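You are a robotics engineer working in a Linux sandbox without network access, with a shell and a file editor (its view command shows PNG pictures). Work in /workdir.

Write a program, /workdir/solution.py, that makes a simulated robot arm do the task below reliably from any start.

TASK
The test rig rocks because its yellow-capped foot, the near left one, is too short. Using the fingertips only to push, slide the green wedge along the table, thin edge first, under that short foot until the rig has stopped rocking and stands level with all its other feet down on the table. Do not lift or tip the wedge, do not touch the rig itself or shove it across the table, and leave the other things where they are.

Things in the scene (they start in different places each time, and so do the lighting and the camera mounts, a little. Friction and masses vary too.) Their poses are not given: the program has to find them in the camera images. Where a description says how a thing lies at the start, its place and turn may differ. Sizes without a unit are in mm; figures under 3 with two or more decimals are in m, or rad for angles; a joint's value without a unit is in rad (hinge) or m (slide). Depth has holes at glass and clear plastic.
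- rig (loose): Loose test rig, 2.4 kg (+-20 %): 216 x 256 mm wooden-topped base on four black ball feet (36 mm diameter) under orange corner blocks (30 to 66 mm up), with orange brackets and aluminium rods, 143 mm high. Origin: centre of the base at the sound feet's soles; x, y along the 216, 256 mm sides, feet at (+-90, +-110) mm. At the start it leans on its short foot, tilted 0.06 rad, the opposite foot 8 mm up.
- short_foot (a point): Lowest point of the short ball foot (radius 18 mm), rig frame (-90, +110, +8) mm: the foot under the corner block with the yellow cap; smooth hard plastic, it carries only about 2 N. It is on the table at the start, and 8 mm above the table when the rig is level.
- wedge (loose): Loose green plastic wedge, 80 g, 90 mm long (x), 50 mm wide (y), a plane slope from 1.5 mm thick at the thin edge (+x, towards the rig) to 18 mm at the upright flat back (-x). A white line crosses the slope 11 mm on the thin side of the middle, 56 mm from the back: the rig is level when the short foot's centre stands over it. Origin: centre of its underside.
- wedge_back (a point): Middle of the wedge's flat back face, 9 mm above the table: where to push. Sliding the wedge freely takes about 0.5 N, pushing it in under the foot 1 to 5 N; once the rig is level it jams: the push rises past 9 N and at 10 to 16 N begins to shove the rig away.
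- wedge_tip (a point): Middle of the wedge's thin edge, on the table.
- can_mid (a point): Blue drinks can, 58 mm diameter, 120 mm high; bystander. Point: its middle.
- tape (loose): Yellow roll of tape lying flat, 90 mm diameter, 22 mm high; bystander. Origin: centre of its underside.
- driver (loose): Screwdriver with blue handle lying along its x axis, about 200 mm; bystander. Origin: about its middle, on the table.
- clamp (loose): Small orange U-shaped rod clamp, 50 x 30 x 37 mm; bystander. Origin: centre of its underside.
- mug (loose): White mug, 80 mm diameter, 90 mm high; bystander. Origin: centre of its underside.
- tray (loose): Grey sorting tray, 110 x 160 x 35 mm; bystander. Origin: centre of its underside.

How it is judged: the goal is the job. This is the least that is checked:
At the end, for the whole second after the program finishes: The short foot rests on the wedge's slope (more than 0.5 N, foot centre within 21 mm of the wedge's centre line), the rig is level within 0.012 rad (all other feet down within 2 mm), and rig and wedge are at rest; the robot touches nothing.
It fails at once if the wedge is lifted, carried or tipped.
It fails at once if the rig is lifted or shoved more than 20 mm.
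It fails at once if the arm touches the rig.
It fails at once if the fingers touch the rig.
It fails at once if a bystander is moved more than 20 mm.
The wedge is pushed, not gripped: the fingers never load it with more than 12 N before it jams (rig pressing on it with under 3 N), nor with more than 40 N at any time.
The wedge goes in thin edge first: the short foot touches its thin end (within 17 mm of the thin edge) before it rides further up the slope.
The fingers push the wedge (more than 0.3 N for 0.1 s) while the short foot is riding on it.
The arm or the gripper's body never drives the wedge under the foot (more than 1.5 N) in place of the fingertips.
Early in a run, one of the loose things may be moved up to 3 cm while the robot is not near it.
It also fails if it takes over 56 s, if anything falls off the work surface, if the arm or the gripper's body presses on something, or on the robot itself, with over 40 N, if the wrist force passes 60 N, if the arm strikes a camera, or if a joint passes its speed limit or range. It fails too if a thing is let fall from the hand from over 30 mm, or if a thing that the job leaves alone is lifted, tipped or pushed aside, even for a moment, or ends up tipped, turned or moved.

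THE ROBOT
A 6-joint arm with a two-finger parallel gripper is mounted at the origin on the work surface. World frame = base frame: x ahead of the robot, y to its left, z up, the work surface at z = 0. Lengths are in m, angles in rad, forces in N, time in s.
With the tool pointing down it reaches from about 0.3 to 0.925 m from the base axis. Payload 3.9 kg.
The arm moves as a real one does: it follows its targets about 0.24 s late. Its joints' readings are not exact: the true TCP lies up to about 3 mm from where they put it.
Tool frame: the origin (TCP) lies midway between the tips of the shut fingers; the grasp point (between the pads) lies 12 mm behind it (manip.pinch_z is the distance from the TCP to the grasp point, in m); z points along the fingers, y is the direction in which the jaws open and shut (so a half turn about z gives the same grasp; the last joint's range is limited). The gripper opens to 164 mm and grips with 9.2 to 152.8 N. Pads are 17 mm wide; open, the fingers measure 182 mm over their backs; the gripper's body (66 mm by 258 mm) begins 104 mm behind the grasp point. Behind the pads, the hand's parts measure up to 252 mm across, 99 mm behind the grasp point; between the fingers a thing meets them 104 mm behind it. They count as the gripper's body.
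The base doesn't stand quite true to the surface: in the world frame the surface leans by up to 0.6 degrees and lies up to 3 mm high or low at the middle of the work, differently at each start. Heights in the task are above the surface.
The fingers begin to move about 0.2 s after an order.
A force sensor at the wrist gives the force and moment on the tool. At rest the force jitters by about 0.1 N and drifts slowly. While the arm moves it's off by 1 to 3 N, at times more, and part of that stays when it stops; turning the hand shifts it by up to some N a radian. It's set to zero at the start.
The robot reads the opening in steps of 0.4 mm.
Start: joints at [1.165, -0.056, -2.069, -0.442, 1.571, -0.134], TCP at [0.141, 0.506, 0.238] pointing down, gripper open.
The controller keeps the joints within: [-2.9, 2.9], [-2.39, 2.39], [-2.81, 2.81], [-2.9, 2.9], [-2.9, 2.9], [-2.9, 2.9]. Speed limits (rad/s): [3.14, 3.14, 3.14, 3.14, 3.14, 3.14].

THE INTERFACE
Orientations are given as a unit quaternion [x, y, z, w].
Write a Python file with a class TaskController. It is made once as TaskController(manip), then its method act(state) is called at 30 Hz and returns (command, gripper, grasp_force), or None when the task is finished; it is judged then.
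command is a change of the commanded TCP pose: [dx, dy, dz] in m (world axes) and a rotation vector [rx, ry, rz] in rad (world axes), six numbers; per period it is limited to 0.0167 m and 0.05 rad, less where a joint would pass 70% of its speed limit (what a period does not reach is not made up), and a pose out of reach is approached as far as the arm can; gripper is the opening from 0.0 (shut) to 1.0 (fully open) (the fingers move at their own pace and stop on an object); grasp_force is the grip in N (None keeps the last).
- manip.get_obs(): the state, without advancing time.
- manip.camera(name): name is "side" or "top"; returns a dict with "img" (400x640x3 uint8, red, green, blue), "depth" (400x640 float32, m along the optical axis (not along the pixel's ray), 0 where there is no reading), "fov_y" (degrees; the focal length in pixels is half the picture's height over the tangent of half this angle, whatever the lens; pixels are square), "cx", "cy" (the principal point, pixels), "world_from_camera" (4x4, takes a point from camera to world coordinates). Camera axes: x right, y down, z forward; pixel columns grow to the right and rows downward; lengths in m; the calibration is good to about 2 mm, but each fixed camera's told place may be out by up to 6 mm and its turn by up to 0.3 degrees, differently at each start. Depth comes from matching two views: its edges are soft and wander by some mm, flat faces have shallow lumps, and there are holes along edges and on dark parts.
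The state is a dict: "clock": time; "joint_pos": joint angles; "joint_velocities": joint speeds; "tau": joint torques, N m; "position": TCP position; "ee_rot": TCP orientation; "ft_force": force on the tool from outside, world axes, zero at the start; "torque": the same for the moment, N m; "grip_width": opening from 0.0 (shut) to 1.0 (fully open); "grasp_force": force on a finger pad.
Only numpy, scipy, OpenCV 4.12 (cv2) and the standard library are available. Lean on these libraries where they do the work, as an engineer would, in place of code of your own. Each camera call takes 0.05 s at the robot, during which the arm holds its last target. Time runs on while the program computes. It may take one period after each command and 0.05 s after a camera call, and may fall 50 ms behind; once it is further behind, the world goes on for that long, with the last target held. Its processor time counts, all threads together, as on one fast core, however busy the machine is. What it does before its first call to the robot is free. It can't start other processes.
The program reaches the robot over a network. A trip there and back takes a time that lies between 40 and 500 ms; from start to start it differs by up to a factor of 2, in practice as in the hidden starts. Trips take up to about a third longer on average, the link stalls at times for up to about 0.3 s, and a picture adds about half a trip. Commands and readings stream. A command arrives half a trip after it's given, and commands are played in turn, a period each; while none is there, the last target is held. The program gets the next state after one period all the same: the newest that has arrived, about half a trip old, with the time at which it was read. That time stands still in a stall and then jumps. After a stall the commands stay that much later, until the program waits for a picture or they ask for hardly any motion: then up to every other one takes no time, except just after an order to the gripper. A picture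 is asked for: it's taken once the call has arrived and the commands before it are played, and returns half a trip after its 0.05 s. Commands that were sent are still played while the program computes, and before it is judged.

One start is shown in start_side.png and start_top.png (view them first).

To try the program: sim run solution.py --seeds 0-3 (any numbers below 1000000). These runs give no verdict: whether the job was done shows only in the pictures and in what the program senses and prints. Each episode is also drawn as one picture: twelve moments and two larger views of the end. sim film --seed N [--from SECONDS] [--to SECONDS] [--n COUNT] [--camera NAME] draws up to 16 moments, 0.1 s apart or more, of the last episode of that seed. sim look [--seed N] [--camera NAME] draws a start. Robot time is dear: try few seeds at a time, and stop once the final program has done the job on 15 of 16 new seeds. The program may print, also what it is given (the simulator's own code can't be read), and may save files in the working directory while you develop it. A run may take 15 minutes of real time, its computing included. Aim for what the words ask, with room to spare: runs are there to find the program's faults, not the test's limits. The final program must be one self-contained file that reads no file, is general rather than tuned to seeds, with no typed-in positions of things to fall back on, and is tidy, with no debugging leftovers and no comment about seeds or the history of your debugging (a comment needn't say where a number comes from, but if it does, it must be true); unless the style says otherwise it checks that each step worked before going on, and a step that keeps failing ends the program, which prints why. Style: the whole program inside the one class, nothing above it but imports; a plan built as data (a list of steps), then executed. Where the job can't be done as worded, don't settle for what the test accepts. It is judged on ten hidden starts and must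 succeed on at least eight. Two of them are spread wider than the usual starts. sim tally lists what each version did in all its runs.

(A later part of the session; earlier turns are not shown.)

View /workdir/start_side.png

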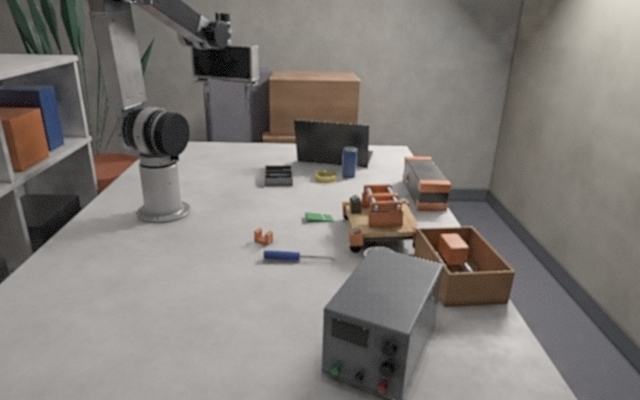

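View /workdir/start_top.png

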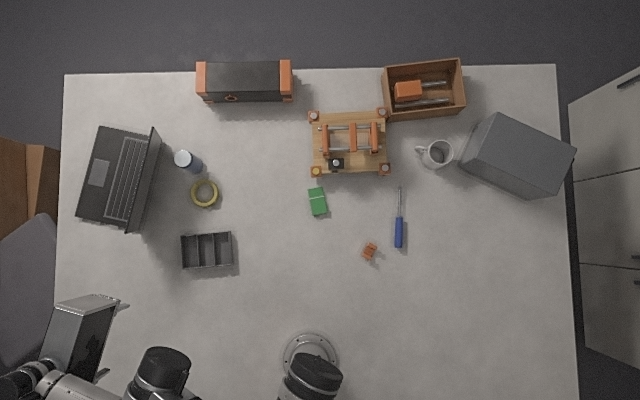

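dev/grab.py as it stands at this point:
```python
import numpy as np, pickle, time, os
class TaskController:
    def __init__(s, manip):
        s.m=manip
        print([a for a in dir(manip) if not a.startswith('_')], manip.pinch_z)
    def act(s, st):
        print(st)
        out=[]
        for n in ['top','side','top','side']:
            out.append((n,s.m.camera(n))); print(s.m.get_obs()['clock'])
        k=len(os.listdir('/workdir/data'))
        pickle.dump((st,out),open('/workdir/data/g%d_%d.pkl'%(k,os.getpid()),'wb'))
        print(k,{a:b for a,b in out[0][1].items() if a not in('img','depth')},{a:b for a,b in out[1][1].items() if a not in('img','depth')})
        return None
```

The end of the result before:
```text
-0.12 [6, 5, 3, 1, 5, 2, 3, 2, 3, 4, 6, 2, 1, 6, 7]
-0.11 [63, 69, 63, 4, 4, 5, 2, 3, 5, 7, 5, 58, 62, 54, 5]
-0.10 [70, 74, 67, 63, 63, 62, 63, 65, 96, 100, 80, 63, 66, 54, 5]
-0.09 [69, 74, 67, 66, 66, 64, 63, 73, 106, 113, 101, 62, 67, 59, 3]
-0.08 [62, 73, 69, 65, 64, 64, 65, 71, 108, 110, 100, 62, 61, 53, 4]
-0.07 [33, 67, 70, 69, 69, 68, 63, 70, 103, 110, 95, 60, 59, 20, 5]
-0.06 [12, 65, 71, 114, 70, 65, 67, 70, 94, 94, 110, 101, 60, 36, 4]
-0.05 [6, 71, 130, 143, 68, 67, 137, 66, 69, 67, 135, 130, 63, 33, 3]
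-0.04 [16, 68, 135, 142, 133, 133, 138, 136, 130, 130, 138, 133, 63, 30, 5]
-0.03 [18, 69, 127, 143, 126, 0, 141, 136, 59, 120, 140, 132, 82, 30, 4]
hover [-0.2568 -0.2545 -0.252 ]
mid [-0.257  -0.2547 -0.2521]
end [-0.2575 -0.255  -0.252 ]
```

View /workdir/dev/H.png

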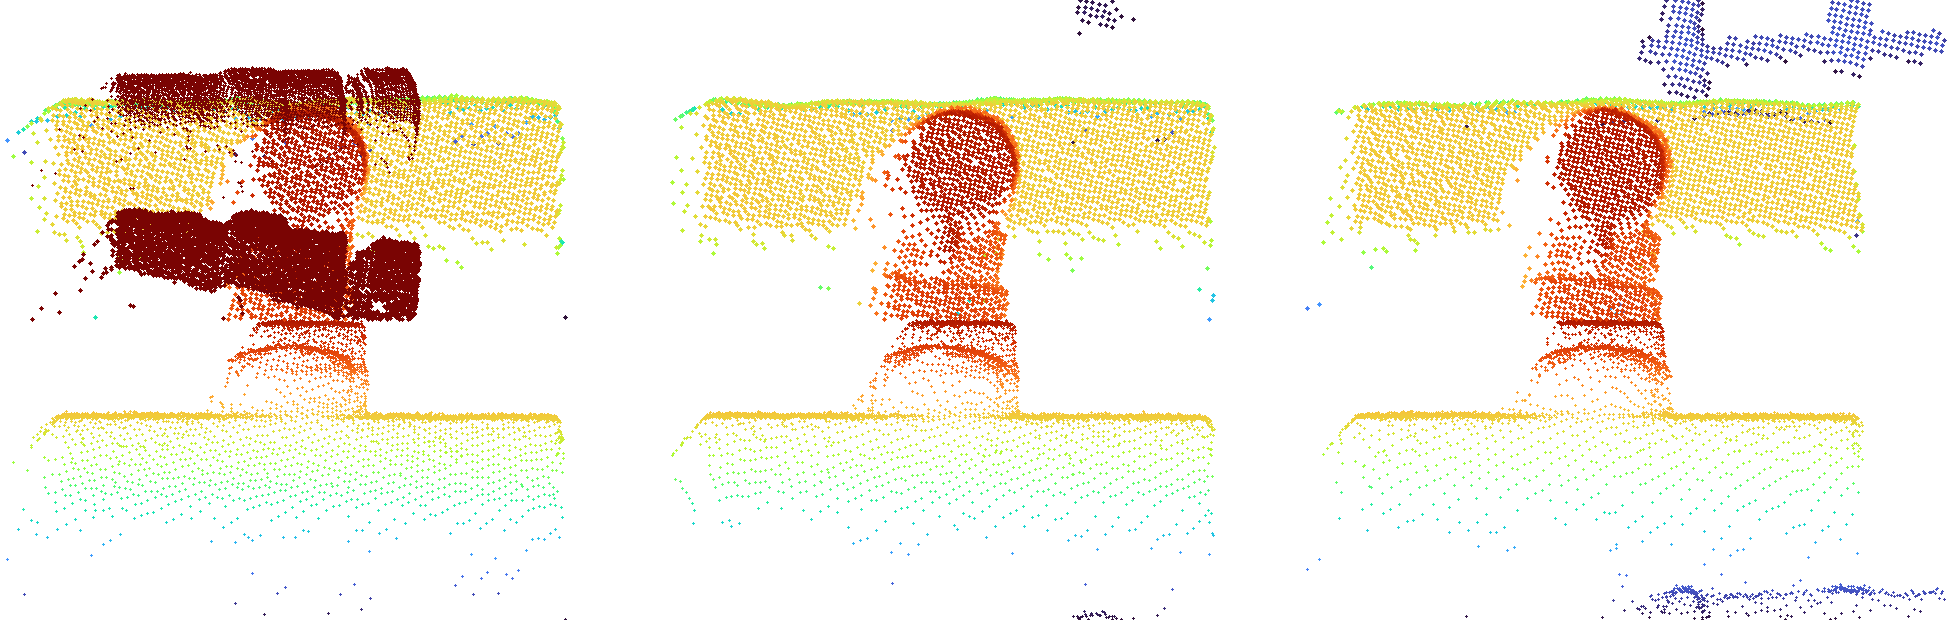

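```bash
cd /workdir; cat > solution.py <<'E'
import cv2
import numpy as np
from scipy import ndimage, optimize, special
from scipy.spatial.transform import Rotation


class TaskController:
    """Levels the rig by pushing the wedge under its short foot with the fingertips.

    Everything is planned in the top camera's picture of the world. A pose on the table is
    (x, y, yaw); a hand waypoint is (x, y, height above the table, yaw). Motions are generators
    that yield one command per period.
    """

    class Failure(Exception):
        """A step cannot be done; the message says why."""

    RATE = 30.0
    LAST_START = 46.0           # no new attempt is begun after this time

    # Wedge, in its own frame.
    BACK, TIP, LINE, HALF_WIDTH = -0.045, 0.045, 0.011, 0.025
    BALANCE = -0.011            # about where its weight rests on the table
    WEDGE_CORNERS = np.array([[x, y, z] for y in (-0.025, 0.025) for x, z in
                              ((-0.045, 0), (-0.045, 0.018), (0.045, 0), (0.045, 0.0015))])

    # Rig, in its own frame. The short foot comes first.
    FEET = np.array([[-0.09, 0.11], [0.09, 0.11], [0.09, -0.11], [-0.09, -0.11]])
    DOWNHILL = np.array([-0.774, 0.633])    # the way it leans, square to the sound diagonal
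    START_LEAN = 0.06
    CAP_HEIGHT = 0.072

    # Arm and hand.
    SHOULDER_HEIGHT, SHOULDER_OFFSET, WRIST_LINK, TOOL_LENGTH = 0.2735, 0.0702, 0.2226, 0.3053
    MIN_FOLD = 0.165            # least shoulder-to-wrist distance, short of the elbow's limit
    BODY_TOP = 0.255            # from the TCP to the flat top of the gripper's body
    FINGER_FRONT, FINGER_SIDE = 0.007, 0.007    # from the TCP to the pushing faces
    FORK = 0.11                 # opening that puts two fingertips on the wedge's back
    TILT = 0.15                 # the hand leans back by this much, away from the rig

    # Pushing.
    PUSH_HEIGHT, SIDE_HEIGHT, HOP_HEIGHT, LOOK_HEIGHT = 0.007, 0.0045, 0.05, 0.10
    RUN_UP = 0.010              # gap between fingertips and wedge where the hand comes down
    STAGING = 0.057             # the foot is this far ahead of the wedge's centre, not yet touching
    MAX_CURVE = 6.0             # rad/m that the wedge follows without slipping off a fingertip
    JAM_FORCE = 7.5
    BUMP_FORCE = 14.0

    def __init__(self, manip):
        self.manip = manip
        self.state = None
        self.target = self.target_rot = None    # commanded TCP pose, in the robot's reckoning
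        self.yaw = None
        self.opening = self.FORK
        self.force_zero = np.zeros(3)
        self.offset = np.zeros(3)               # hand as the camera sees it, less as the joints say
        self.table = self.view = self.wedge = self.rig = self.tall_things = None
        self.lean = self.START_LEAN
        self.jammed = False
        self.plan = [
            dict(name="survey the table", do=self.survey, check=self.check_layout, tries=3),
            dict(name="find the hand", do=self.calibrate, check=self.check_layout, tries=3),
            dict(name="aim the wedge", do=self.aim, check=self.check_aimed, tries=4),
            dict(name="drive the wedge in", do=self.drive, check=self.check_level, tries=3),
        ]
        self.runner = self.execute()

    def act(self, state):
        self.state = state
        command = next(self.runner, None)
        return None if command is None else (command, self.opening, 20.0)

    def execute(self):
        self.target = np.array(self.state["position"], float)
        self.target_rot = Rotation.from_quat(self.state["ee_rot"])
        self.yaw = self.target_rot.as_euler("ZYX")[0]
        for step in self.plan:
            problem = "not tried"
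            for _ in range(step["tries"]):
                if self.state["clock"] > self.LAST_START:
                    problem += "; out of time"
                    break
                try:
                    yield from step["do"]()
                    problem = step["check"]()
                except self.Failure as failure:
                    problem = str(failure)
                    yield from self.withdraw()
                if problem is None:
                    break
                print(f"{step['name']}: {problem}")
            if problem is not None:
                print(f"Stopped: could not {step['name']} ({problem}).")
                return
        ahead, aside = self.foot_on_wedge()
        print(f"Done: rig leans {self.lean:.3f} rad; foot {1e3 * (ahead - self.LINE):+.1f} mm from "
              f"the white line and {1e3 * aside:+.1f} mm from the centre line.")

    # ---- Steps

    def survey(self):
        """Find wedge and rig, and note what is tall enough to meet the gripper's body."""
        yield from self.hold(0.1)
        self.look()
        height = self.view["height"]
        tall = ndimage.binary_erosion((height > 0.105) & (height < 0.25))
        points = self.view["points"][tall][:, :2]
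        self.tall_things = points[np.abs(self.to_local(self.rig, points)).max(1) > 0.15]

    def calibrate(self):
        """Stand by behind the wedge and measure the camera's error on the gripper's body."""
        yield from self.travel([self.lookout(self.wedge)], 0.25)
        yield from self.settle()
        self.look()
        self.offset = self.find_hand()

    def aim(self):
        """Bring the wedge to just before the foot, pointing at it."""
        if self.check_aimed() is None:
            return
        ahead, aside = self.foot_on_wedge()
        room = max(ahead - self.STAGING, 0.0)
        steerable = self.MAX_CURVE * room * (ahead - self.BALANCE - room / 2)
        if abs(aside) > steerable + 0.005 and self.side_is_free(-np.sign(aside)):
            yield from self.shift(aside)
        else:
            yield from self.steer(room)

    def shift(self, distance):
        """Push the wedge sideways with the back of a shut fingertip."""
        way = np.sign(distance)
        contact = -way * (self.HALF_WIDTH + self.FINGER_SIDE)
        start, end, clear = (self.waypoint(self.wedge, self.BALANCE, contact + y, self.SIDE_HEIGHT)
                             for y in (-way * self.RUN_UP, distance, distance - way * 0.006))
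        self.check_headroom([start, end])
        self.opening = 0.0
        yield from self.come_down(start)
        yield from self.travel([end], 0.025)
        yield from self.travel([clear], 0.04)
        self.wedge = np.append(self.to_world(self.wedge, [0, distance]), self.wedge[2])
        yield from self.withdraw()
        self.look()

    def steer(self, length):
        """Push the wedge forward on an arc that ends pointing at the foot."""
        poses = self.arc(length, self.MAX_CURVE)
        path = [self.behind(pose) for pose in poses]
        self.check_headroom(path)
        self.opening = self.FORK
        yield from self.come_down(self.behind(self.wedge, self.RUN_UP))
        yield from self.travel(path, 0.025)
        self.wedge = poses[-1]
        yield from self.withdraw()
        self.look()

    def drive(self):
        """Push the wedge under the foot, creeping over the last part, until it jams."""
        self.look()
        ahead, aside = self.foot_on_wedge()
        if abs(aside) > 0.019:
            raise self.Failure(f"the foot is {1e3 * aside:.0f} mm off the wedge's centre line")
        creep_before, creep_beyond = 0.006, 0.012
        to_go = ahead - self.LINE
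        brisk = max(to_go - creep_before, -0.004)
        poses = self.arc(brisk, self.MAX_CURVE / 2)
        path = [self.behind(pose) for pose in poses]
        end = self.behind(poses[-1], brisk - max(to_go, 0.0) - creep_beyond)
        self.check_headroom(path + [end])
        self.opening = self.FORK
        yield from self.come_down(self.behind(self.wedge, self.RUN_UP))
        yield from self.settle()
        self.jammed = yield from self.travel(path if brisk > 0 else path[-1:], 0.018, self.is_jammed)
        if not self.jammed:
            self.jammed = yield from self.travel([end], 0.0025, self.is_jammed, ease=False)
        yield from self.travel([self.behind_hand(0.004)], 0.06, ease=False)
        self.wedge = np.append(self.to_world(self.hand()[[0, 1, 3]],
                                             [self.FINGER_FRONT - self.BACK, 0]), self.yaw)
        yield from self.withdraw()
        self.look()

    # ---- Checks: each returns what is wrong, or None

    def check_layout(self):
        ahead, aside = self.foot_on_wedge()
        if ahead < self.TIP or abs(aside) > ahead:
            return "the wedge's thin edge does not face the short foot"
        if np.cos(self.wedge[2] - self.rig[2]) < np.cos(0.8):
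            return "the wedge lies at an angle where the hand would meet the rig"
        return None

    def check_aimed(self):
        ahead, aside = self.foot_on_wedge()
        if abs(aside) > 0.009 or ahead > self.STAGING + 0.012:
            return f"not there yet, foot {1e3 * ahead:.0f} mm ahead and {1e3 * aside:+.0f} mm aside"
        return None

    def check_level(self):
        ahead, aside = self.foot_on_wedge()
        if not self.jammed:
            return "the wedge did not jam"
        if abs(ahead - self.LINE) > 0.006 or abs(aside) > 0.019:
            return (f"the foot is {1e3 * (ahead - self.LINE):+.0f} mm from the white line and "
                    f"{1e3 * aside:+.0f} mm from the centre line")
        if abs(self.lean) > 0.025:
            return f"the rig still leans by {self.lean:.3f} rad"
        return None

    def check_headroom(self, path):
        for x, y, _, yaw in path:
            local = self.to_local((x, y, yaw), self.tall_things)
            if np.sum((np.abs(local[:, 0] + 0.015) < 0.033) & (np.abs(local[:, 1]) < 0.129)) > 3:
                raise self.Failure("a tall thing stands in the way of the gripper's body")

    def side_is_free(self, side):
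        """Whether the shut fingers can come down on that side (+1 left, -1 right) of the wedge."""
        height = self.view["height"]
        local = self.to_local(self.wedge, self.view["points"][(height > 0.012) & (height < 0.08)][:, :2])
        out = side * local[:, 1] - self.HALF_WIDTH
        needed = self.RUN_UP + 2 * self.FINGER_SIDE + 0.006
        return np.sum((np.abs(local[:, 0] - self.BALANCE) < 0.018) & (out > 0.007) & (out < needed)) < 3

    def is_jammed(self):
        return -self.force()[:2] @ [np.cos(self.yaw), np.sin(self.yaw)] > self.JAM_FORCE

    # ---- Geometry

    @staticmethod
    def to_world(pose, xy):
        c, s = np.cos(pose[2]), np.sin(pose[2])
        return np.asarray(xy) @ np.array([[c, s], [-s, c]]) + pose[:2]

    @staticmethod
    def to_local(pose, xy):
        c, s = np.cos(pose[2]), np.sin(pose[2])
        return (np.asarray(xy) - pose[:2]) @ np.array([[c, -s], [s, c]])

    def table_z(self, points):
        return points[..., 0] * self.table[0] + points[..., 1] * self.table[1] + self.table[2]

    def place(self, pose, local):
        """World points of the local points (x, y, height) of a thing that stands at pose."""
        xy = self.to_world(pose, local[:, :2])
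        return np.c_[xy, local[:, 2] + self.table_z(xy)]

    def foot_on_wedge(self):
        """Where the short foot of the levelled rig stands, in the wedge's frame."""
        return self.to_local(self.wedge, self.to_world(self.rig, self.FEET[0]))

    def arc(self, length, max_curve):
        """Wedge poses along an arc that brings the foot towards the wedge's centre line."""
        ahead, aside = self.foot_on_wedge()
        sweep = max(length, 1e-3) * (ahead - self.BALANCE - length / 2)
        curve = np.clip(aside / sweep, -max_curve, max_curve)
        pivot = np.append(self.to_world(self.wedge, [self.BALANCE, 0]), self.wedge[2])
        poses = []
        for s in np.linspace(0, length, 12):
            turn = curve * s
            moved = self.to_world(pivot, [s * np.cos(turn / 2), s * np.sin(turn / 2)])
            pose = np.append(moved, pivot[2] + turn)
            poses.append(np.append(self.to_world(pose, [-self.BALANCE, 0]), pose[2]))
        return poses

    def waypoint(self, pose, x, y, height):
        return np.array([*self.to_world(pose, [x, y]), height, pose[2]])

    def behind(self, wedge, gap=0.0):
        """Waypoint with the fingertips that gap behind the wedge's back."""
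        return self.waypoint(wedge, self.BACK - self.FINGER_FRONT - gap, 0, self.PUSH_HEIGHT)

    def behind_hand(self, distance):
        hand = self.hand()
        return self.waypoint(hand[[0, 1, 3]], -distance, 0, hand[2])

    def lookout(self, wedge):
        """Waypoint from which the hand does not hide the wedge from the camera."""
        spot = self.waypoint(wedge, self.BACK - 0.085, 0, self.LOOK_HEIGHT)
        spot[:2] *= max(1.0, 0.31 / np.hypot(*spot[:2]))
        return spot

    def hand(self):
        """The commanded pose as a waypoint."""
        seen = self.target + self.offset
        return np.array([*seen[:2], seen[2] - self.table_z(seen), self.yaw])

    def reachable_tilt(self, position):
        """The wanted backward lean, or less near the base, where the elbow would fold too far."""
        reach = np.sqrt(position[0] ** 2 + position[1] ** 2 - self.SHOULDER_OFFSET ** 2)

        def slack(tilt):
            c, s = np.cos(tilt), np.sin(tilt)
            out = reach - self.WRIST_LINK * c - self.TOOL_LENGTH * s
            up = position[2] + self.TOOL_LENGTH * c - self.WRIST_LINK * s - self.SHOULDER_HEIGHT
            return np.hypot(max(out, 0.0), up) - self.MIN_FOLD

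        return self.TILT if slack(self.TILT) >= 0 else optimize.brentq(slack, -0.8, self.TILT)

    # ---- Motion

    def force(self):
        return np.asarray(self.state["ft_force"]) - self.force_zero

    def hold(self, seconds):
        for _ in range(round(seconds * self.RATE)):
            yield np.zeros(6)

    def command(self, waypoint):
        """The command that takes the commanded pose to a nearby waypoint."""
        position = np.append(waypoint[:2], waypoint[2] + self.table_z(waypoint)) - self.offset
        wanted = Rotation.from_euler("ZXY", [waypoint[3], np.pi, self.reachable_tilt(position)])
        turn = (wanted * self.target_rot.inv()).as_rotvec()
        turn *= min(1.0, 0.03 / max(np.linalg.norm(turn), 1e-9))
        change = np.append(position - self.target, turn)
        self.target, self.yaw = position, waypoint[3]
        self.target_rot = Rotation.from_rotvec(turn) * self.target_rot
        return change

    def travel(self, waypoints, speed, until=None, ease=True, guarded=True):
        """Follow the waypoints; returns True if until() cut the move short."""
        path = np.array([self.hand(), *waypoints])
        legs = np.linalg.norm(np.diff(path, axis=0) * [1, 1, 1, 0.05], axis=1)
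        marks = np.append(0, np.cumsum(legs + 1e-9))
        done, pace, pickup = 0.0, 0.0, 0.4
        while done < marks[-1]:
            braking = np.sqrt(2 * pickup * (marks[-1] - done))
            pace = min(speed, pace + pickup / self.RATE, braking) if ease else speed
            done += pace / self.RATE
            if until is not None and until():
                return True
            if guarded and np.linalg.norm(self.force()) > self.BUMP_FORCE and ease:
                raise self.Failure("the hand met something unexpected")
            yield self.command(np.array([np.interp(done, marks, column) for column in path.T]))
        return False

    def settle(self):
        """Wait until the arm stands at its target, then zero the force reading."""
        forces = []
        for _ in range(round(2.5 * self.RATE)):
            yield np.zeros(6)
            arrived = np.linalg.norm(self.state["position"] - self.target) < 0.0015
            if arrived and np.abs(self.state["joint_velocities"]).max() < 0.02:
                forces.append(self.state["ft_force"])
                if len(forces) == 5:
                    self.force_zero = np.mean(forces, axis=0)
                    return
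        self.target = np.array(self.state["position"], float)
        self.target_rot = Rotation.from_quat(self.state["ee_rot"])
        raise self.Failure("the arm did not reach its target")

    def come_down(self, spot):
        above, near = spot.copy(), spot.copy()
        above[2], near[2] = self.HOP_HEIGHT, 0.025
        yield from self.travel([above, near], 0.12)
        yield from self.travel([spot], 0.04)
        yield from self.hold(0.2)

    def withdraw(self):
        """Take the fingertips off the wedge, up, and out of the camera's way."""
        if self.hand()[2] < self.LOOK_HEIGHT - 0.02:
            clear = self.behind_hand(0.008)
            above = clear.copy()
            above[2] = max(self.HOP_HEIGHT, clear[2])
            yield from self.travel([clear], 0.05, guarded=False)
            yield from self.travel([above, self.lookout(self.wedge)], 0.15, guarded=False)
        yield from self.hold(0.3)

    # ---- Vision

    def look(self):
        """Take a picture from above and update the poses of wedge and rig."""
        camera = self.manip.camera("top")
        depth, pose = camera["depth"], np.asarray(camera["world_from_camera"])
        focal = depth.shape[0] / 2 / np.tan(np.radians(camera["fov_y"]) / 2)
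        v, u = np.indices(depth.shape)
        local = np.dstack([(u - camera["cx"]) / focal * depth, (v - camera["cy"]) / focal * depth, depth])
        points = cv2.transform(local, pose[:3])
        points[depth <= 0] = np.nan
        if self.table is None:
            p = points[::3, ::3].reshape(-1, 3)
            p = p[(np.abs(p[:, 2]) < 0.03) & (p[:, 0] > 0.15) & (np.hypot(p[:, 0], p[:, 1]) < 0.85)]
            self.table = self.fit_plane(p)
        self.view = dict(rgb=camera["img"].astype(np.float32), points=points, pose=pose, focal=focal,
                         centre=np.array([camera["cx"], camera["cy"]]),
                         height=points[..., 2] - self.table_z(points))
        self.wedge = self.find_wedge()
        self.rig, self.lean = self.find_rig()

    def project(self, points):
        local = (points - self.view["pose"][:3, 3]) @ self.view["pose"][:3, :3]
        return local[..., :2] / local[..., 2:] * self.view["focal"] + self.view["centre"]

    @staticmethod
    def fit_plane(points):
        """(a, b, c) of z = a x + b y + c, leaving out what lies off the plane."""
        design = np.c_[points[:, :2], np.ones(len(points))]
        plane = np.array([0, 0, np.median(points[:, 2])])
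        for band in (0.015, 0.008, 0.005, 0.005):
            keep = np.abs(design @ plane - points[:, 2]) < band
            plane = np.linalg.lstsq(design[keep], points[keep, 2], rcond=None)[0]
        return plane

    def find_wedge(self):
        """Pose of the wedge: its outline and white line, fitted to the green in the picture."""
        height = self.view["height"]
        red, green, blue = cv2.split(self.view["rgb"])
        mask = (green > 1.15 * red + 3) & (green > 1.1 * blue + 3) & (np.abs(height - 0.008) < 0.025)
        mask = cv2.morphologyEx(mask.astype(np.uint8), cv2.MORPH_CLOSE, np.ones((5, 5)))
        count, labels, stats, _ = cv2.connectedComponentsWithStats(mask)
        if count < 2 or stats[1:, cv2.CC_STAT_AREA].max() < 80:
            raise self.Failure("the wedge is not to be seen")
        blob = labels == 1 + np.argmax(stats[1:, cv2.CC_STAT_AREA])

        seen = blob & np.isfinite(height)
        xy = self.view["points"][seen][:, :2]
        middle = xy.mean(0)
        axis = np.linalg.svd(xy - middle, full_matrices=False)[2][0]
        if (xy - middle) @ axis @ height[seen] > 0:     # the thin edge lies downhill
            axis = -axis
        guesses = [[*middle, np.arctan2(axis[1], axis[0])]]
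        if self.wedge is not None:
            guesses.append(self.wedge)

        hidden = cv2.dilate((height > 0.03).astype(np.uint8), np.ones((5, 5))) > 0
        use = (cv2.dilate(blob.astype(np.uint8), np.ones((9, 9))) > 0) & ~hidden
        pixels = np.argwhere(use)[:, ::-1].astype(float)
        chroma = green - (red + blue) / 2
        shade = chroma[use] / np.percentile(chroma[blob], 80)
        line = np.array([[self.LINE, y, 0.0077] for y in (-self.HALF_WIDTH, self.HALF_WIDTH)])
        blur = 1.2      # pixels

        def misfit(q):
            corners = self.project(self.place(q, self.WEDGE_CORNERS))
            hull = corners[cv2.convexHull(corners.astype(np.float32), returnPoints=False)[:, 0]]
            edges = np.roll(hull, -1, 0) - hull
            normals = np.c_[-edges[:, 1], edges[:, 0]] / np.linalg.norm(edges, axis=1)[:, None]
            inside = (pixels @ normals.T - (hull * normals).sum(1)).min(1)
            a, b = self.project(self.place(q, line))
            across = (pixels - a) @ [a[1] - b[1], b[0] - a[0]] / np.linalg.norm(b - a)
            model = special.ndtr(inside / blur) * (1 - 0.45 * np.exp(-0.5 * (across / blur) ** 2))
            return q[3] * model + q[4] - shade

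        fits = [optimize.least_squares(misfit, [*guess, 1, 0], x_scale=[0.003, 0.003, 0.1, 0.3, 0.3],
                                       loss="soft_l1", f_scale=0.15, max_nfev=25, xtol=1e-4, ftol=1e-4)
                for guess in guesses]
        best = min(fits, key=lambda fit: fit.cost)
        if np.sqrt(np.mean(best.fun ** 2)) > 0.22:
            raise self.Failure("the green thing in the picture does not fit the wedge")
        return best.x[:3]

    def find_rig(self):
        """Pose the rig has when level, and its present lean, from its four caps and its top."""
        height = self.view["height"]
        red, green, blue = cv2.split(cv2.GaussianBlur(self.view["rgb"], (0, 0), 1.0))
        at_cap_height = (height > 0.045) & (height < 0.095)
        inner = cv2.erode((~(height < 0.04)).astype(np.uint8), np.ones((3, 3))) > 0
        yellow = np.where(at_cap_height & inner & (red > green) & (blue < 0.85 * green),
                          green - (red + blue) / 2, -np.inf)

        # The grey caps are pale spots within orange; all four caps are brighter than their blocks.
        warmth = (red - blue) / (red + green + blue + 1)
        pale = cv2.GaussianBlur(warmth, (0, 0), 3.5) - cv2.GaussianBlur(warmth, (0, 0), 1.5)
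        pale = cv2.dilate(np.where(at_cap_height, pale, 0), np.ones((3, 3)))
        light = np.log(self.view["rgb"][..., 1] + 10)
        bright = cv2.GaussianBlur(light, (0, 0), 2.0) - cv2.GaussianBlur(light, (0, 0), 3.2)

        yaws = np.arange(-np.pi, np.pi, 0.015)
        spokes = np.exp(1j * yaws)[:, None] * ((self.FEET - self.FEET[0]) @ [1, 1j])
        for _ in range(4):
            v, u = np.unravel_index(np.argmax(yellow), yellow.shape)
            if not np.isfinite(yellow[v, u]):
                break
            yellow[max(v - 8, 0):v + 9, max(u - 8, 0):u + 9] = -np.inf
            xy = self.view["points"][v, u, :2] + np.dstack([spokes.real, spokes.imag])
            uv = self.project(np.dstack([xy, self.table_z(xy) + self.CAP_HEIGHT]))
            score = ndimage.map_coordinates(pale, [uv[:, 1:, 1], uv[:, 1:, 0]], order=1)
            best = np.argmax(score.sum(1))
            if score[best].min() < 0.008:
                continue
            rough = np.append(xy[best].mean(0), yaws[best])
            lean = self.measure_lean(rough)
            found = np.array([self.peak_near(bright, pixel) for pixel in uv[best]])
            caps = np.c_[self.FEET + lean * self.CAP_HEIGHT * self.DOWNHILL,
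                         self.CAP_HEIGHT - lean * self.FEET @ self.DOWNHILL]
            fit = optimize.least_squares(lambda q: (self.project(self.place(q, caps)) - found).ravel(),
                                         rough, loss="soft_l1", f_scale=0.5)
            if np.sqrt(np.mean(fit.fun ** 2)) < 1.5:
                return fit.x, lean
        raise self.Failure("the rig's four caps are not to be seen")

    @staticmethod
    def peak_near(image, pixel):
        """Sub-pixel place of the image's maximum within three pixels."""
        patch = cv2.getRectSubPix(image, (7, 7), tuple(np.round(pixel)))
        fine = cv2.resize(patch, None, fx=9, fy=9, interpolation=cv2.INTER_CUBIC)
        return np.round(pixel) + (np.array(cv2.minMaxLoc(fine)[3]) - 31) / 9

    def measure_lean(self, rig):
        """Slope of the bare wooden strips of the rig's top, down towards the short foot."""
        height = self.view["height"]
        wood = (height > 0.045) & (height < 0.085)
        local = self.to_local(rig, self.view["points"][wood][:, :2])
        x, y = local.T
        far = (x > 0.06) & (x < 0.092) & (np.abs(y) < 0.08)
        near = (x < -0.06) & (x > -0.092) & (y > -0.08) & (y < 0.015)
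        sides = (np.abs(x) < 0.06) & (np.abs(y) > 0.102) & (np.abs(y) < 0.116)
        bare = far | near | sides
        if bare.sum() < 200:
            raise self.Failure("too little of the rig's top is to be seen")
        return -self.fit_plane(np.c_[local[bare], height[wood][bare]])[:2] @ self.DOWNHILL

    def find_hand(self):
        """How far the camera sees the flat top of the gripper's body from where it should be."""
        axes = Rotation.from_quat(self.state["ee_rot"]).as_matrix()
        local = (self.view["points"].reshape(-1, 3) - self.state["position"]) @ axes
        local[:, 2] += self.BODY_TOP
        local = local[(np.abs(local) < [0.06, 0.16, 0.02]).all(1) & (np.abs(local[:, 1]) > 0.06)]
        if len(local) < 400:
            raise self.Failure("the gripper is not to be seen")
        level = np.median(local[:, 2])
        top = local[np.abs(local[:, 2] - level) < 0.005]
        low, high = np.percentile(top[:, :2], [3, 97], axis=0)
        if np.abs(high - low - [0.060, 0.244]).max() > 0.012:
            raise self.Failure("the gripper's outline has the wrong size in the picture")
        return axes @ np.append((low + high) / 2, level)
E
cat > dev/mk.py <<'E'
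import sys
src=open('/workdir/solution.py').read().replace('class TaskController:','class Base:')
extra=open(sys.argv[1]).read() if len(sys.argv)>1 else 'class Mid(Base): pass\n'
open('/workdir/dev/run.py','w').write(src+'\n'+extra+'''
import pickle,time,os
class TaskController(Mid):
    def __init__(s,m):
        s.log=[];s.pics=[];s.tag=''
        class M:
            def camera(_,n):
                c=m.camera(n);s.pics.append([c,s.state]);return c
        super().__init__(M())
    def look(s):
        try: super().look()
        finally: s.pics[-1]+= [s.wedge,s.rig]
        print('  t=%.1f'%s.state['clock'],'wedge',s.wedge.round(4),'rig',s.rig.round(4),'lean %.3f'%s.lean,'foot',(1e3*s.foot_on_wedge()).round(1))
    def find_hand(s):
        o=super().find_hand();print('  offset',(o*1e3).round(1));return o
    def withdraw(s):
        if s.table is not None: print('  withdraw, expected wedge',s.wedge.round(4),'foot',(1e3*s.foot_on_wedge()).round(1))
        yield from super().withdraw()
    def shift(s,d):
        print('  SHIFT');yield from super().shift(d)
    def act(s,st):
        r=super().act(st)
        s.log.append((st,s.target.copy(),s.yaw,s.force_zero.copy()))
        if r is None:
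            n='/workdir/data/r%d_%d.pkl'%(time.time()%100000,os.getpid());print(n)
            pickle.dump((s.log,s.pics),open(n,'wb'))
        return r
''')
E
cat > dev/touch.py <<'E'
class Mid(Base):
    def execute(s):
        yield from super().execute()
        w=s.behind(s.wedge,0.04);w[2]=.008
        yield from s.come_down(w);yield from s.settle()
        w[2]=-.01
        s.tag='t'
        yield from s.travel([w],.002,lambda:s.force()[2]>2,ease=False)
        p=s.state['position']+s.offset;print('TOUCH height mm',1e3*(p[2]-s.table_z(p)),s.force())
        yield from s.withdraw()
E
python3 dev/mk.py dev/touch.py; sim run dev/run.py --seeds 1-2
```

```text
seed 1: ran (32.58 s)
  peaks (forces smoothed over 0.04 s; joint_speed as a share of its limit): {'wrist_N': 24.1, 'joint_speed': 0.29}
  printed:
      t=0.0 wedge [0.4701 0.1132 0.1978] rig [0.6813 0.0525 0.2223] lean 0.050 foot [102.4   6.7]
      t=3.6 wedge [0.4699 0.1132 0.1962] rig [0.6812 0.0525 0.2215] lean 0.051 foot [102.7   6.9]
      offset [-4.9  8.2 -3.5]
      withdraw, expected wedge [0.5141 0.1246 0.2722] foot [57.2 -0. ]
      t=9.8 wedge [0.5129 0.1242 0.2672] rig [0.6811 0.0522 0.225 ] lean 0.054 foot [57.9 -0.1]
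      t=9.8 wedge [0.5129 0.1241 0.263 ] rig [0.6807 0.0522 0.2261] lean 0.049 foot [57.6  0.2]
      withdraw, expected wedge [0.5559 0.1359 0.2673] foot [12.9 -0. ]
      t=20.8 wedge [0.5617 0.1379 0.3044] rig [0.6822 0.0523 0.2212] lean 0.003 foot [ 8.7 -0.7]
    Done: rig leans 0.003 rad; foot -2.3 mm from the white line and -0.7 mm from the centre line.
    TOUCH height mm -2.353921465819979 [-1.60462337  0.1672579   2.75697346]
      withdraw, expected wedge [0.5617 0.1379 0.3044] foot [ 8.7 -0.7]
    /workdir/data/r15169_4545.pkl
seed 2: ran (34.63 s)
  peaks (forces smoothed over 0.04 s; joint_speed as a share of its limit): {'wrist_N': 32.66, 'joint_speed': 0.31}
  printed:
      t=0.0 wedge [ 0.5361  0.1473 -0.3736] rig [ 0.6876 -0.0054 -0.2016] lean 0.056 foot [89.2  6.1]
      t=3.8 wedge [ 0.5362  0.1473 -0.3733] rig [ 0.688  -0.0058 -0.2021] lean 0.066 foot [89.8  5.9]
      offset [ 5.2 -1.3  1.9]
      withdraw, expected wedge [ 0.5674  0.1371 -0.3036] foot [57.2 -0. ]
      t=9.6 wedge [ 0.5672  0.1369 -0.3057] rig [ 0.6876 -0.0051 -0.2019] lean 0.060 foot [56.6  0.8]
      t=9.6 wedge [ 0.5669  0.1369 -0.3098] rig [ 0.687  -0.0049 -0.2011] lean 0.050 foot [56.2  1.1]
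      withdraw, expected wedge [ 0.6103  0.1239 -0.2859] foot [10.9 -0. ]
      t=22.1 wedge [ 0.6154  0.1241 -0.2435] rig [ 0.6863 -0.0048 -0.2005] lean -0.005 foot [ 5.3 -2. ]
    Done: rig leans -0.005 rad; foot -5.7 mm from the white line and -2.0 mm from the centre line.
    TOUCH height mm -1.9215668794851513 [-0.92935561 -0.35080818  2.16102557]
      withdraw, expected wedge [ 0.6154  0.1241 -0.2435] foot [ 5.3 -2. ]
    /workdir/data/r15171_4544.pkl
seed 1 drawn, picture: /workdir/pics/film_9_1.png
seed 2 drawn, picture: /workdir/pics/film_9_2.png
2 run
```

```bash
cd /workdir; cat > dev/pl.py <<'E'
import pickle,sys,numpy as np,cv2
rows=[]
for f in sys.argv[1:]:
    log,pics=pickle.load(open(f,'rb'))
    t=np.array([l[0]['clock'] for l in log]);P=np.array([l[0]['position'] for l in log]);T=np.array([l[1] for l in log]);y=np.array([l[2] for l in log])
    F=np.array([l[0]['ft_force']-l[3] for l in log]);fa=-(F[:,0]*np.cos(y)+F[:,1]*np.sin(y));fl=-F[:,0]*np.sin(y)+F[:,1]*np.cos(y)
    im=np.full((300,1500,3),255,np.uint8);X=(t/t[-1]*1499).astype(int)
    for k in range(-2,16,2): cv2.line(im,(0,250-k*16),(1500,250-k*16),(220,)*3);cv2.putText(im,str(k),(0,250-k*16),0,.4,(0,0,0))
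    for k in range(0,int(t[-1]),2): cv2.putText(im,str(k),(int(k/t[-1]*1499),295),0,.4,(0,0,0))
    for v,c in((fa,(0,0,255)),(fl,(0,160,0)),(F[:,2],(255,0,0)),(P[:,2]*100,(0,0,0)),((P[:,0]-P[:,0].max())*200+14,(200,0,200))): cv2.polylines(im,[np.c_[X,250-v*16].astype(np.int32)],False,c)
    c,st,w,r=pics[-1];W=c['world_from_camera'];l=(np.r_[w[:2],0]-W[:3,3])@W[:3,:3];u,v=(l[:2]/l[2]*384.5+[c['cx'],c['cy']]).astype(int)
    rows.append(np.hstack([im,cv2.resize(c['img'][v-30:v+30,u-30:u+30,::-1],(300,300),interpolation=cv2.INTER_CUBIC)]))
cv2.imwrite('dev/P.png',np.vstack(rows))
E
python3 dev/pl.py data/r15169* data/r15171*; python3 -c "
import pickle,numpy as np,glob
np.set_printoptions(precision=2,suppress=True,linewidth=200)
for f in sorted(glob.glob('data/r*')):
  log,pics=pickle.load(open(f,'rb'))
  F=np.array([l[0]['ft_force']-l[3] for l in log]);k=np.argmin(F[:,0]*(np.arange(len(F))<700))
  for i in list(range(k-50,k+16,2)): s,p,y,z=log[i];print(round(s['clock'],2),p*1e3,s['position']*1e3,F[i])
  k=np.argmax(F[:,2]);print()
  for i in list(range(k-30,k+10,3)): s,p,y,z=log[i];print(round(s['clock'],2),p*1e3,s['position']*1e3,F[i])
"
```

View /workdir/dev/P.png

View /workdir/pics/film_9_1.png

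```text
17.52 [510.99 114.05   8.64] [509.86 114.06   9.09] [-2.45 -0.78  0.44]
17.59 [511.15 114.09   8.64] [510.06 114.11   9.12] [-2.68 -0.6   0.4 ]
17.64 [511.31 114.14   8.64] [510.14 114.13   9.1 ] [-2.97 -0.7   0.4 ]
17.73 [511.47 114.18   8.64] [510.33 114.22   9.09] [-3.13 -0.36  0.59]
17.79 [511.63 114.22   8.64] [510.47 114.27   9.06] [-3.2  -0.59  0.66]
17.86 [511.79 114.27   8.63] [510.62 114.31   9.06] [-3.19 -0.54  1.04]
17.93 [511.95 114.31   8.63] [510.87 114.31   9.12] [-3.68 -0.74  1.06]
17.99 [512.11 114.36   8.63] [510.94 114.37   9.07] [-3.97 -0.8   0.98]
18.06 [512.27 114.4    8.63] [511.13 114.41   9.08] [-3.97 -0.79  1.15]
18.11 [512.43 114.44   8.63] [511.25 114.45   9.09] [-4.11 -0.89  1.25]
18.18 [512.59 114.49   8.63] [511.44 114.46   9.08] [-4.46 -1.2   1.61]
18.25 [512.75 114.53   8.63] [511.59 114.51   9.06] [-4.49 -1.47  1.76]
18.32 [512.91 114.58   8.62] [511.71 114.58   9.04] [-4.74 -1.45  1.54]
18.38 [513.08 114.62   8.62] [511.89 114.59   9.04] [-5.13 -1.35  1.92]
18.45 [513.24 114.66   8.62] [512.03 114.67   9.04] [-5.72 -1.45  2.05]
18.52 [513.4  114.71   8.62] [512.18 114.69   9.04] [-5.69 -1.56  2.32]
18.59 [513.56 114.75   8.62] [512.36 114.71   9.02] [-5.94 -1.52  2.23]
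18.64 [513.72 114.8    8.62] [512.46 114.77   9.03] [-5.84 -1.79  2.62]
18.73 [513.88 114.84   8.62] [512.61 114.79   9.  ] [-6.28 -1.99  2.77]
18.78 [514.04 114.88   8.61] [512.74 114.86   8.98] [-6.61 -1.76  2.87]
18.85 [514.2  114.93   8.61] [512.92 114.89   9.02] [-6.37 -1.81  3.18]
18.93 [514.36 114.97   8.61] [513.1  114.93   9.  ] [-6.88 -2.24  3.62]
18.99 [514.52 115.02   8.61] [513.23 114.96   9.02] [-6.99 -2.15  3.57]
19.06 [510.66 113.96   8.64] [513.37 114.99   9.01] [-7.33 -2.33  3.62]
19.12 [510.24 113.84   8.65] [513.48 115.03   8.98] [-7.57 -2.4   3.74]
19.19 [508.09 113.26   8.67] [513.63 115.05   8.96] [-7.79 -2.41  4.27]
19.24 [504.88 112.38   8.7 ] [513.75 115.07   8.96] [-7.48 -2.21  4.27]
19.32 [502.95 111.85   8.71] [513.95 115.15   8.95] [-7.74 -2.46  4.23]
19.39 [502.95 111.85  10.05] [514.01 115.18   8.99] [-7.05 -2.1   3.86]
19.46 [502.95 111.85  13.16] [513.77 115.17   9.07] [-0.56 -1.44 -0.18]
19.52 [502.95 111.85  18.05] [513.1  115.13   9.29] [0.66 0.08 0.23]
19.59 [502.95 111.85  24.71] [510.74 114.6    9.03] [ 0.02 -0.31 -0.29]
19.66 [502.95 111.85  33.16] [508.18 113.9    8.9 ] [-1.05 -0.25  0.07]

28.89 [478.86 102.15  -1.08] [478.97 102.53   0.53] [ 0.1   0.03 -0.18]
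28.98 [478.86 102.15  -1.28] [479.01 102.55   0.38] [ 0.2   0.11 -0.37]
29.09 [478.86 102.15  -1.48] [478.98 102.57   0.16] [ 0.28  0.19 -0.36]
29.18 [478.86 102.15  -1.68] [479.02 102.55  -0.03] [ 0.14  0.44 -0.2 ]
29.29 [478.86 102.15  -1.88] [478.97 102.55  -0.24] [-0.04  0.12 -0.25]
29.39 [478.86 102.15  -2.08] [478.99 102.54  -0.42] [-0.74  0.25  1.67]
29.5 [477.59 101.75  -2.14] [479.05 102.54  -0.54] [-3.64  0.02  5.51]
29.58 [473.14 100.35  -2.1 ] [479.12 102.52  -0.58] [-6.74 -0.49  9.53]
29.69 [471.23  99.75  -1.64] [479.11 102.58  -0.68] [-9.27 -0.54 13.75]
29.79 [471.23  99.75   2.36] [479.14 102.54  -0.73] [-11.9   -0.86  17.82]
29.88 [471.23  99.75  10.36] [479.15 102.56  -0.78] [-13.29  -0.95  20.71]
29.99 [471.23  99.75  22.36] [478.94 102.53  -0.56] [0.67 0.48 8.06]
30.09 [471.23  99.75  37.25] [477.23 102.17  -0.44] [4.06 1.37 3.74]
30.2 [471.1   99.71  52.21] [474.58 101.43  -0.4 ] [3.71 1.39 2.28]
19.19 [556.46 139.46   9.09] [554.78 140.47   9.65] [-3.73  1.55  0.71]
19.21 [556.62 139.42   9.09] [554.8  140.44   9.65] [-3.87  1.7   0.86]
19.27 [556.78 139.37   9.09] [554.96 140.4    9.65] [-4.    1.34  0.84]
19.38 [556.94 139.32   9.09] [555.21 140.32   9.65] [-4.06  1.74  0.79]
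19.42 [557.1  139.27   9.09] [555.27 140.32   9.63] [-4.28  1.59  0.82]
19.54 [557.26 139.23   9.09] [555.55 140.24   9.64] [-4.54  1.96  0.99]
19.59 [557.42 139.18   9.09] [555.63 140.22   9.64] [-5.09  1.64  1.07]
19.66 [557.58 139.13   9.09] [555.79 140.12   9.62] [-4.93  1.87  1.18]
19.74 [557.74 139.09   9.09] [555.94 140.11   9.59] [-5.36  1.74  1.38]
19.79 [557.9  139.04   9.1 ] [556.08 140.07   9.62] [-5.39  1.91  1.68]
19.84 [558.06 138.99   9.1 ] [556.15 140.03   9.61] [-5.57  1.66  1.76]
19.89 [558.22 138.95   9.1 ] [556.28 140.05   9.6 ] [-5.99  1.85  1.69]
19.96 [558.38 138.9    9.1 ] [556.42 139.98   9.59] [-5.82  2.14  1.85]
20.02 [558.54 138.85   9.1 ] [556.56 139.98   9.59] [-6.1   2.01  2.22]
20.12 [558.7 138.8   9.1] [556.75 139.94   9.57] [-6.52  1.88  2.22]
20.19 [558.86 138.76   9.1 ] [556.92 139.93   9.58] [-6.81  2.04  2.46]
20.27 [559.02 138.71   9.1 ] [557.09 139.88   9.56] [-7.13  2.07  2.71]
20.33 [555.18 139.84   9.09] [557.25 139.84   9.61] [-7.1   1.89  2.92]
20.4 [554.76 139.96   9.09] [557.37 139.82   9.58] [-7.32  2.12  3.06]
20.47 [552.63 140.59   9.08] [557.54 139.83   9.6 ] [-7.68  2.19  3.24]
20.5 [549.43 141.53   9.07] [557.55 139.79   9.54] [-7.77  2.22  3.37]
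20.57 [547.51 142.09   9.07] [557.72 139.79   9.59] [-7.99  2.01  3.27]
20.61 [547.51 142.09  10.4 ] [557.82 139.72   9.56] [-8.02  2.31  3.76]
20.74 [547.51 142.09  13.51] [558.15 139.67   9.59] [-8.43  2.24  4.14]
20.77 [547.51 142.09  18.4 ] [558.17 139.65   9.54] [-8.11  2.32  3.95]
20.83 [547.51 142.09  25.07] [558.3  139.68   9.56] [-8.75  2.24  4.15]
20.93 [547.51 142.09  33.51] [558.42 139.63   9.52] [-8.    2.35  3.89]
21.01 [547.51 142.09  43.4 ] [558.24 139.63   9.61] [-1.58  2.17  1.25]
21.07 [546.47 142.4   52.84] [557.38 139.45   9.64] [0.96 0.41 0.1 ]
21.12 [538.66 144.7   58.63] [555.94 139.66   9.61] [ 0.32 -0.08  0.06]
21.17 [530.85 146.99  64.43] [554.41 140.06   9.55] [-0.32  0.1   0.21]
21.27 [523.05 149.28  70.22] [551.07 141.11   9.71] [-0.51  0.74 -0.61]
21.31 [515.24 151.58  76.01] [550.16 141.42  10.18] [-0.39  0.99 -1.24]

30.98 [520.87 147.55  -1.68] [521.06 147.96   0.48] [-0.16 -0.11  0.33]
31.07 [520.87 147.55  -1.88] [521.02 147.94   0.25] [ 0.03 -0.05  0.08]
31.13 [520.87 147.55  -2.08] [521.05 147.96   0.16] [-0.08 -0.2   0.66]
31.25 [520.44 147.66  -2.22] [521.1  147.98   0.07] [-0.93 -0.35  2.16]
31.37 [516.66 148.6   -2.23] [521.17 147.98   0.01] [-3.37 -0.58  5.71]
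31.44 [513.1  149.48  -2.24] [521.18 147.97  -0.08] [-4.72 -0.84  8.28]
31.57 [513.1  149.48   0.43] [521.2  147.96  -0.15] [-7.99 -1.27 12.73]
31.64 [513.1  149.48   7.1 ] [521.18 148.01  -0.21] [-9.81 -1.55 15.62]
31.73 [513.1  149.48  17.76] [521.26 148.    -0.22] [-12.21  -1.81  19.11]
31.86 [513.1  149.48  32.1 ] [521.25 148.    -0.32] [-15.79  -2.3   24.48]
31.94 [513.1  149.48  47.1 ] [521.29 148.02  -0.31] [-18.19  -2.57  27.87]
32.07 [508.04 150.74  60.64] [521.12 147.95  -0.19] [-5.36 -0.83 16.26]
32.16 [500.55 152.6   73.48] [520.14 148.04  -0.01] [ 5.79 -0.2   5.84]
32.27 [493.29 154.4   85.92] [517.93 148.31  -0.01] [ 6.15 -0.66  5.37]
```

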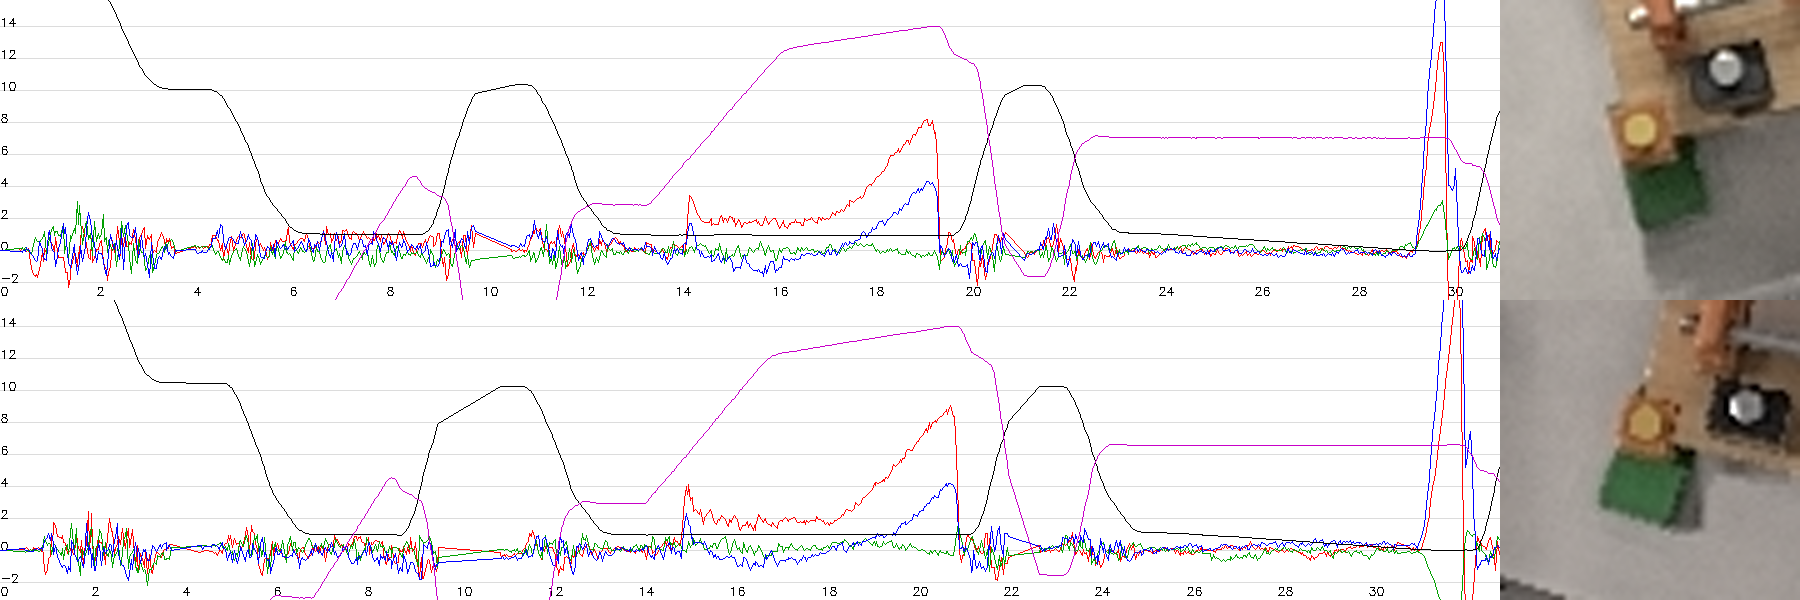

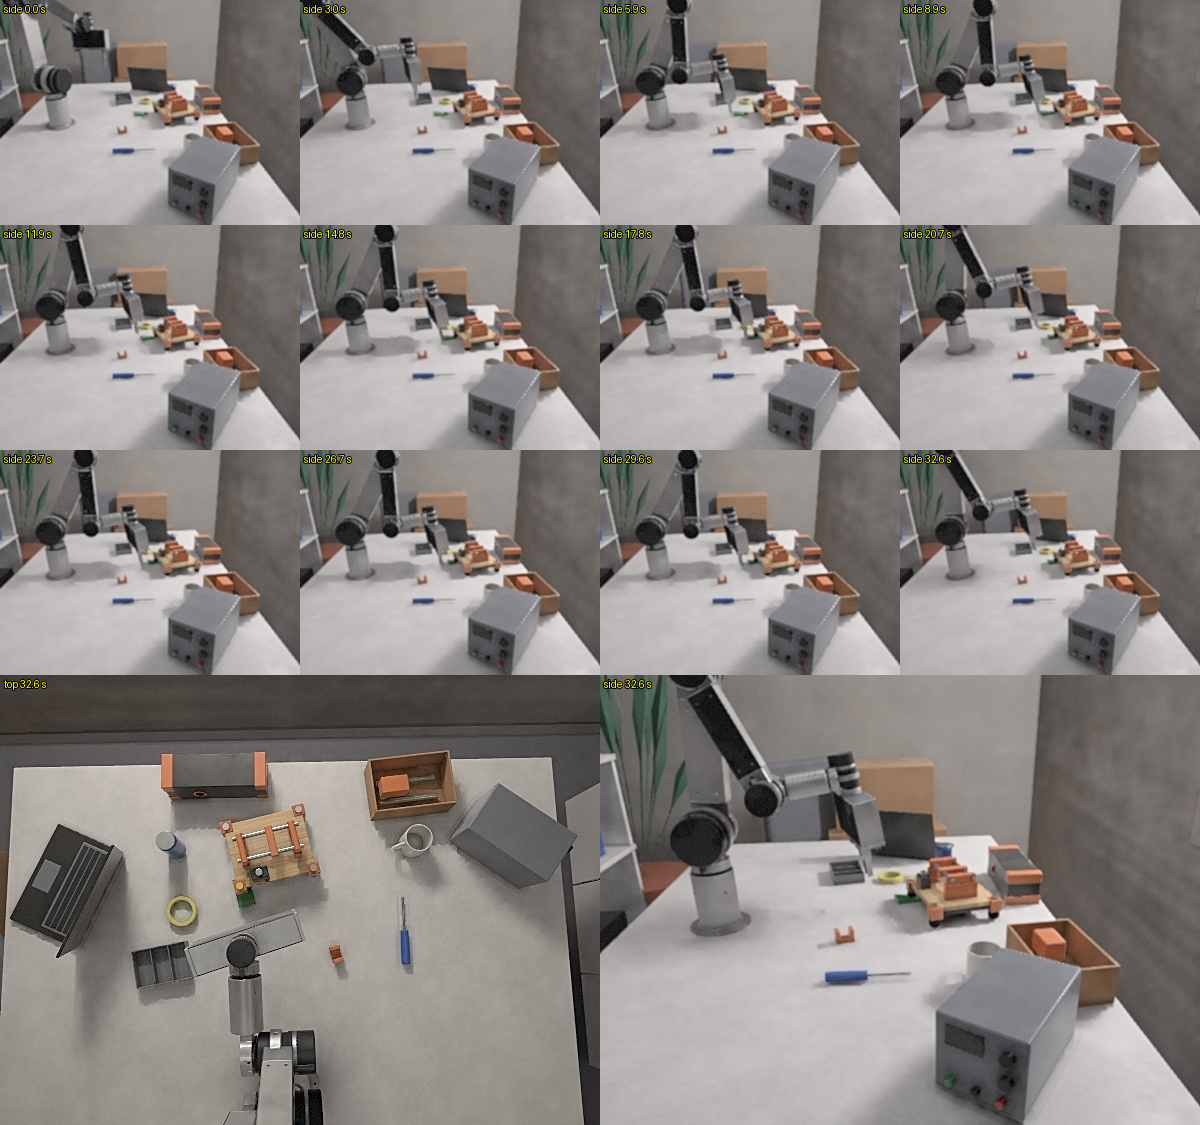

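```bash
cd /workdir; cat > dev/off.py <<'E'
import pickle,sys,numpy as np,cv2
sys.path.insert(0,'/workdir')
from solution import TaskController as T
np.set_printoptions(precision=4,suppress=True,linewidth=200)
rows=[]
for f in sys.argv[1:]:
    log,pics=pickle.load(open(f,'rb'))
    class M:
        def camera(s,n): return s.c
    m=M();t=T(m);row=[]
    for c,st,w,r in pics:
        m.c=c;t.look();print(t.wedge,t.rig,round(t.lean,3),t.foot_on_wedge()*1e3)
        u,v=t.project(t.place(t.wedge,np.zeros((1,3))))[0].astype(int)
        K=7;im=cv2.resize(c['img'][v-24:v+24,u-24:u+24,::-1],None,fx=K,fy=K,interpolation=cv2.INTER_CUBIC)
        rgb=c['img'][v-24:v+24,u-24:u+24].astype(float);ch=rgb[...,1]-(rgb[...,0]+rgb[...,2])/2
        i2=cv2.applyColorMap(np.clip((ch+10)*4,0,255).astype(np.uint8),cv2.COLORMAP_TURBO);i2[t.view['height'][v-24:v+24,u-24:u+24]>.03]//=2
        i2=cv2.resize(i2,None,fx=K,fy=K,interpolation=cv2.INTER_NEAREST)
        p=(t.project(t.place(t.wedge,t.WEDGE_CORNERS))-[u-24,v-24]+.5)*K
        for i in(im,i2):cv2.polylines(i,[cv2.convexHull(p.astype(np.int32))],True,(0,0,255))
        row.append(np.vstack([im,i2]))
    rows+= row[-3::2] if len(sys.argv)<5 else row[-1:]
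while len(rows)%4: rows.append(rows[0]*0)
cv2.imwrite('dev/O.png',np.vstack([np.hstack(rows[i:i+4]) for i in range(0,len(rows),4)]))
E
python3 dev/off.py data/r*
```

View /workdir/dev/O.png

```text
[0.4701 0.1132 0.1978] [0.6813 0.0525 0.2223] 0.05 [102.4402   6.6929]
[0.4699 0.1132 0.1962] [0.6812 0.0525 0.2215] 0.051 [102.6902   6.9051]
[0.5129 0.1242 0.2672] [0.6811 0.0522 0.225 ] 0.054 [57.9268 -0.1289]
[0.5129 0.1241 0.263 ] [0.6807 0.0522 0.2261] 0.049 [57.5505  0.2084]
[ 0.5482  0.1127 -1.2463] [0.6822 0.0523 0.2212] 0.003 [-18.7588  29.5806]
[ 0.5361  0.1473 -0.3736] [ 0.6876 -0.0054 -0.2016] 0.056 [89.2042  6.0892]
[ 0.5362  0.1473 -0.3733] [ 0.688  -0.0058 -0.2021] 0.066 [89.7977  5.8865]
[ 0.5672  0.1369 -0.3057] [ 0.6876 -0.0051 -0.2019] 0.06 [56.5968  0.8475]
[ 0.5669  0.1369 -0.3098] [ 0.687  -0.0049 -0.2011] 0.05 [56.2116  1.1393]
Traceback (most recent call last):
  File "/workdir/dev/off.py", line 12, in <module>
    m.c=c;t.look();print(t.wedge,t.rig,round(t.lean,3),t.foot_on_wedge()*1e3)
          ~~~~~~^^
  File "/workdir/solution.py", line 384, in look
    self.wedge = self.find_wedge()
                 ~~~~~~~~~~~~~~~^^
  File "/workdir/solution.py", line 446, in find_wedge
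    raise self.Failure("the green thing in the picture does not fit the wedge")
solution.TaskController.Failure: the green thing in the picture does not fit the wedge
```

```text
The path /workdir/dev/O.png does not exist. Please provide a valid path.
```

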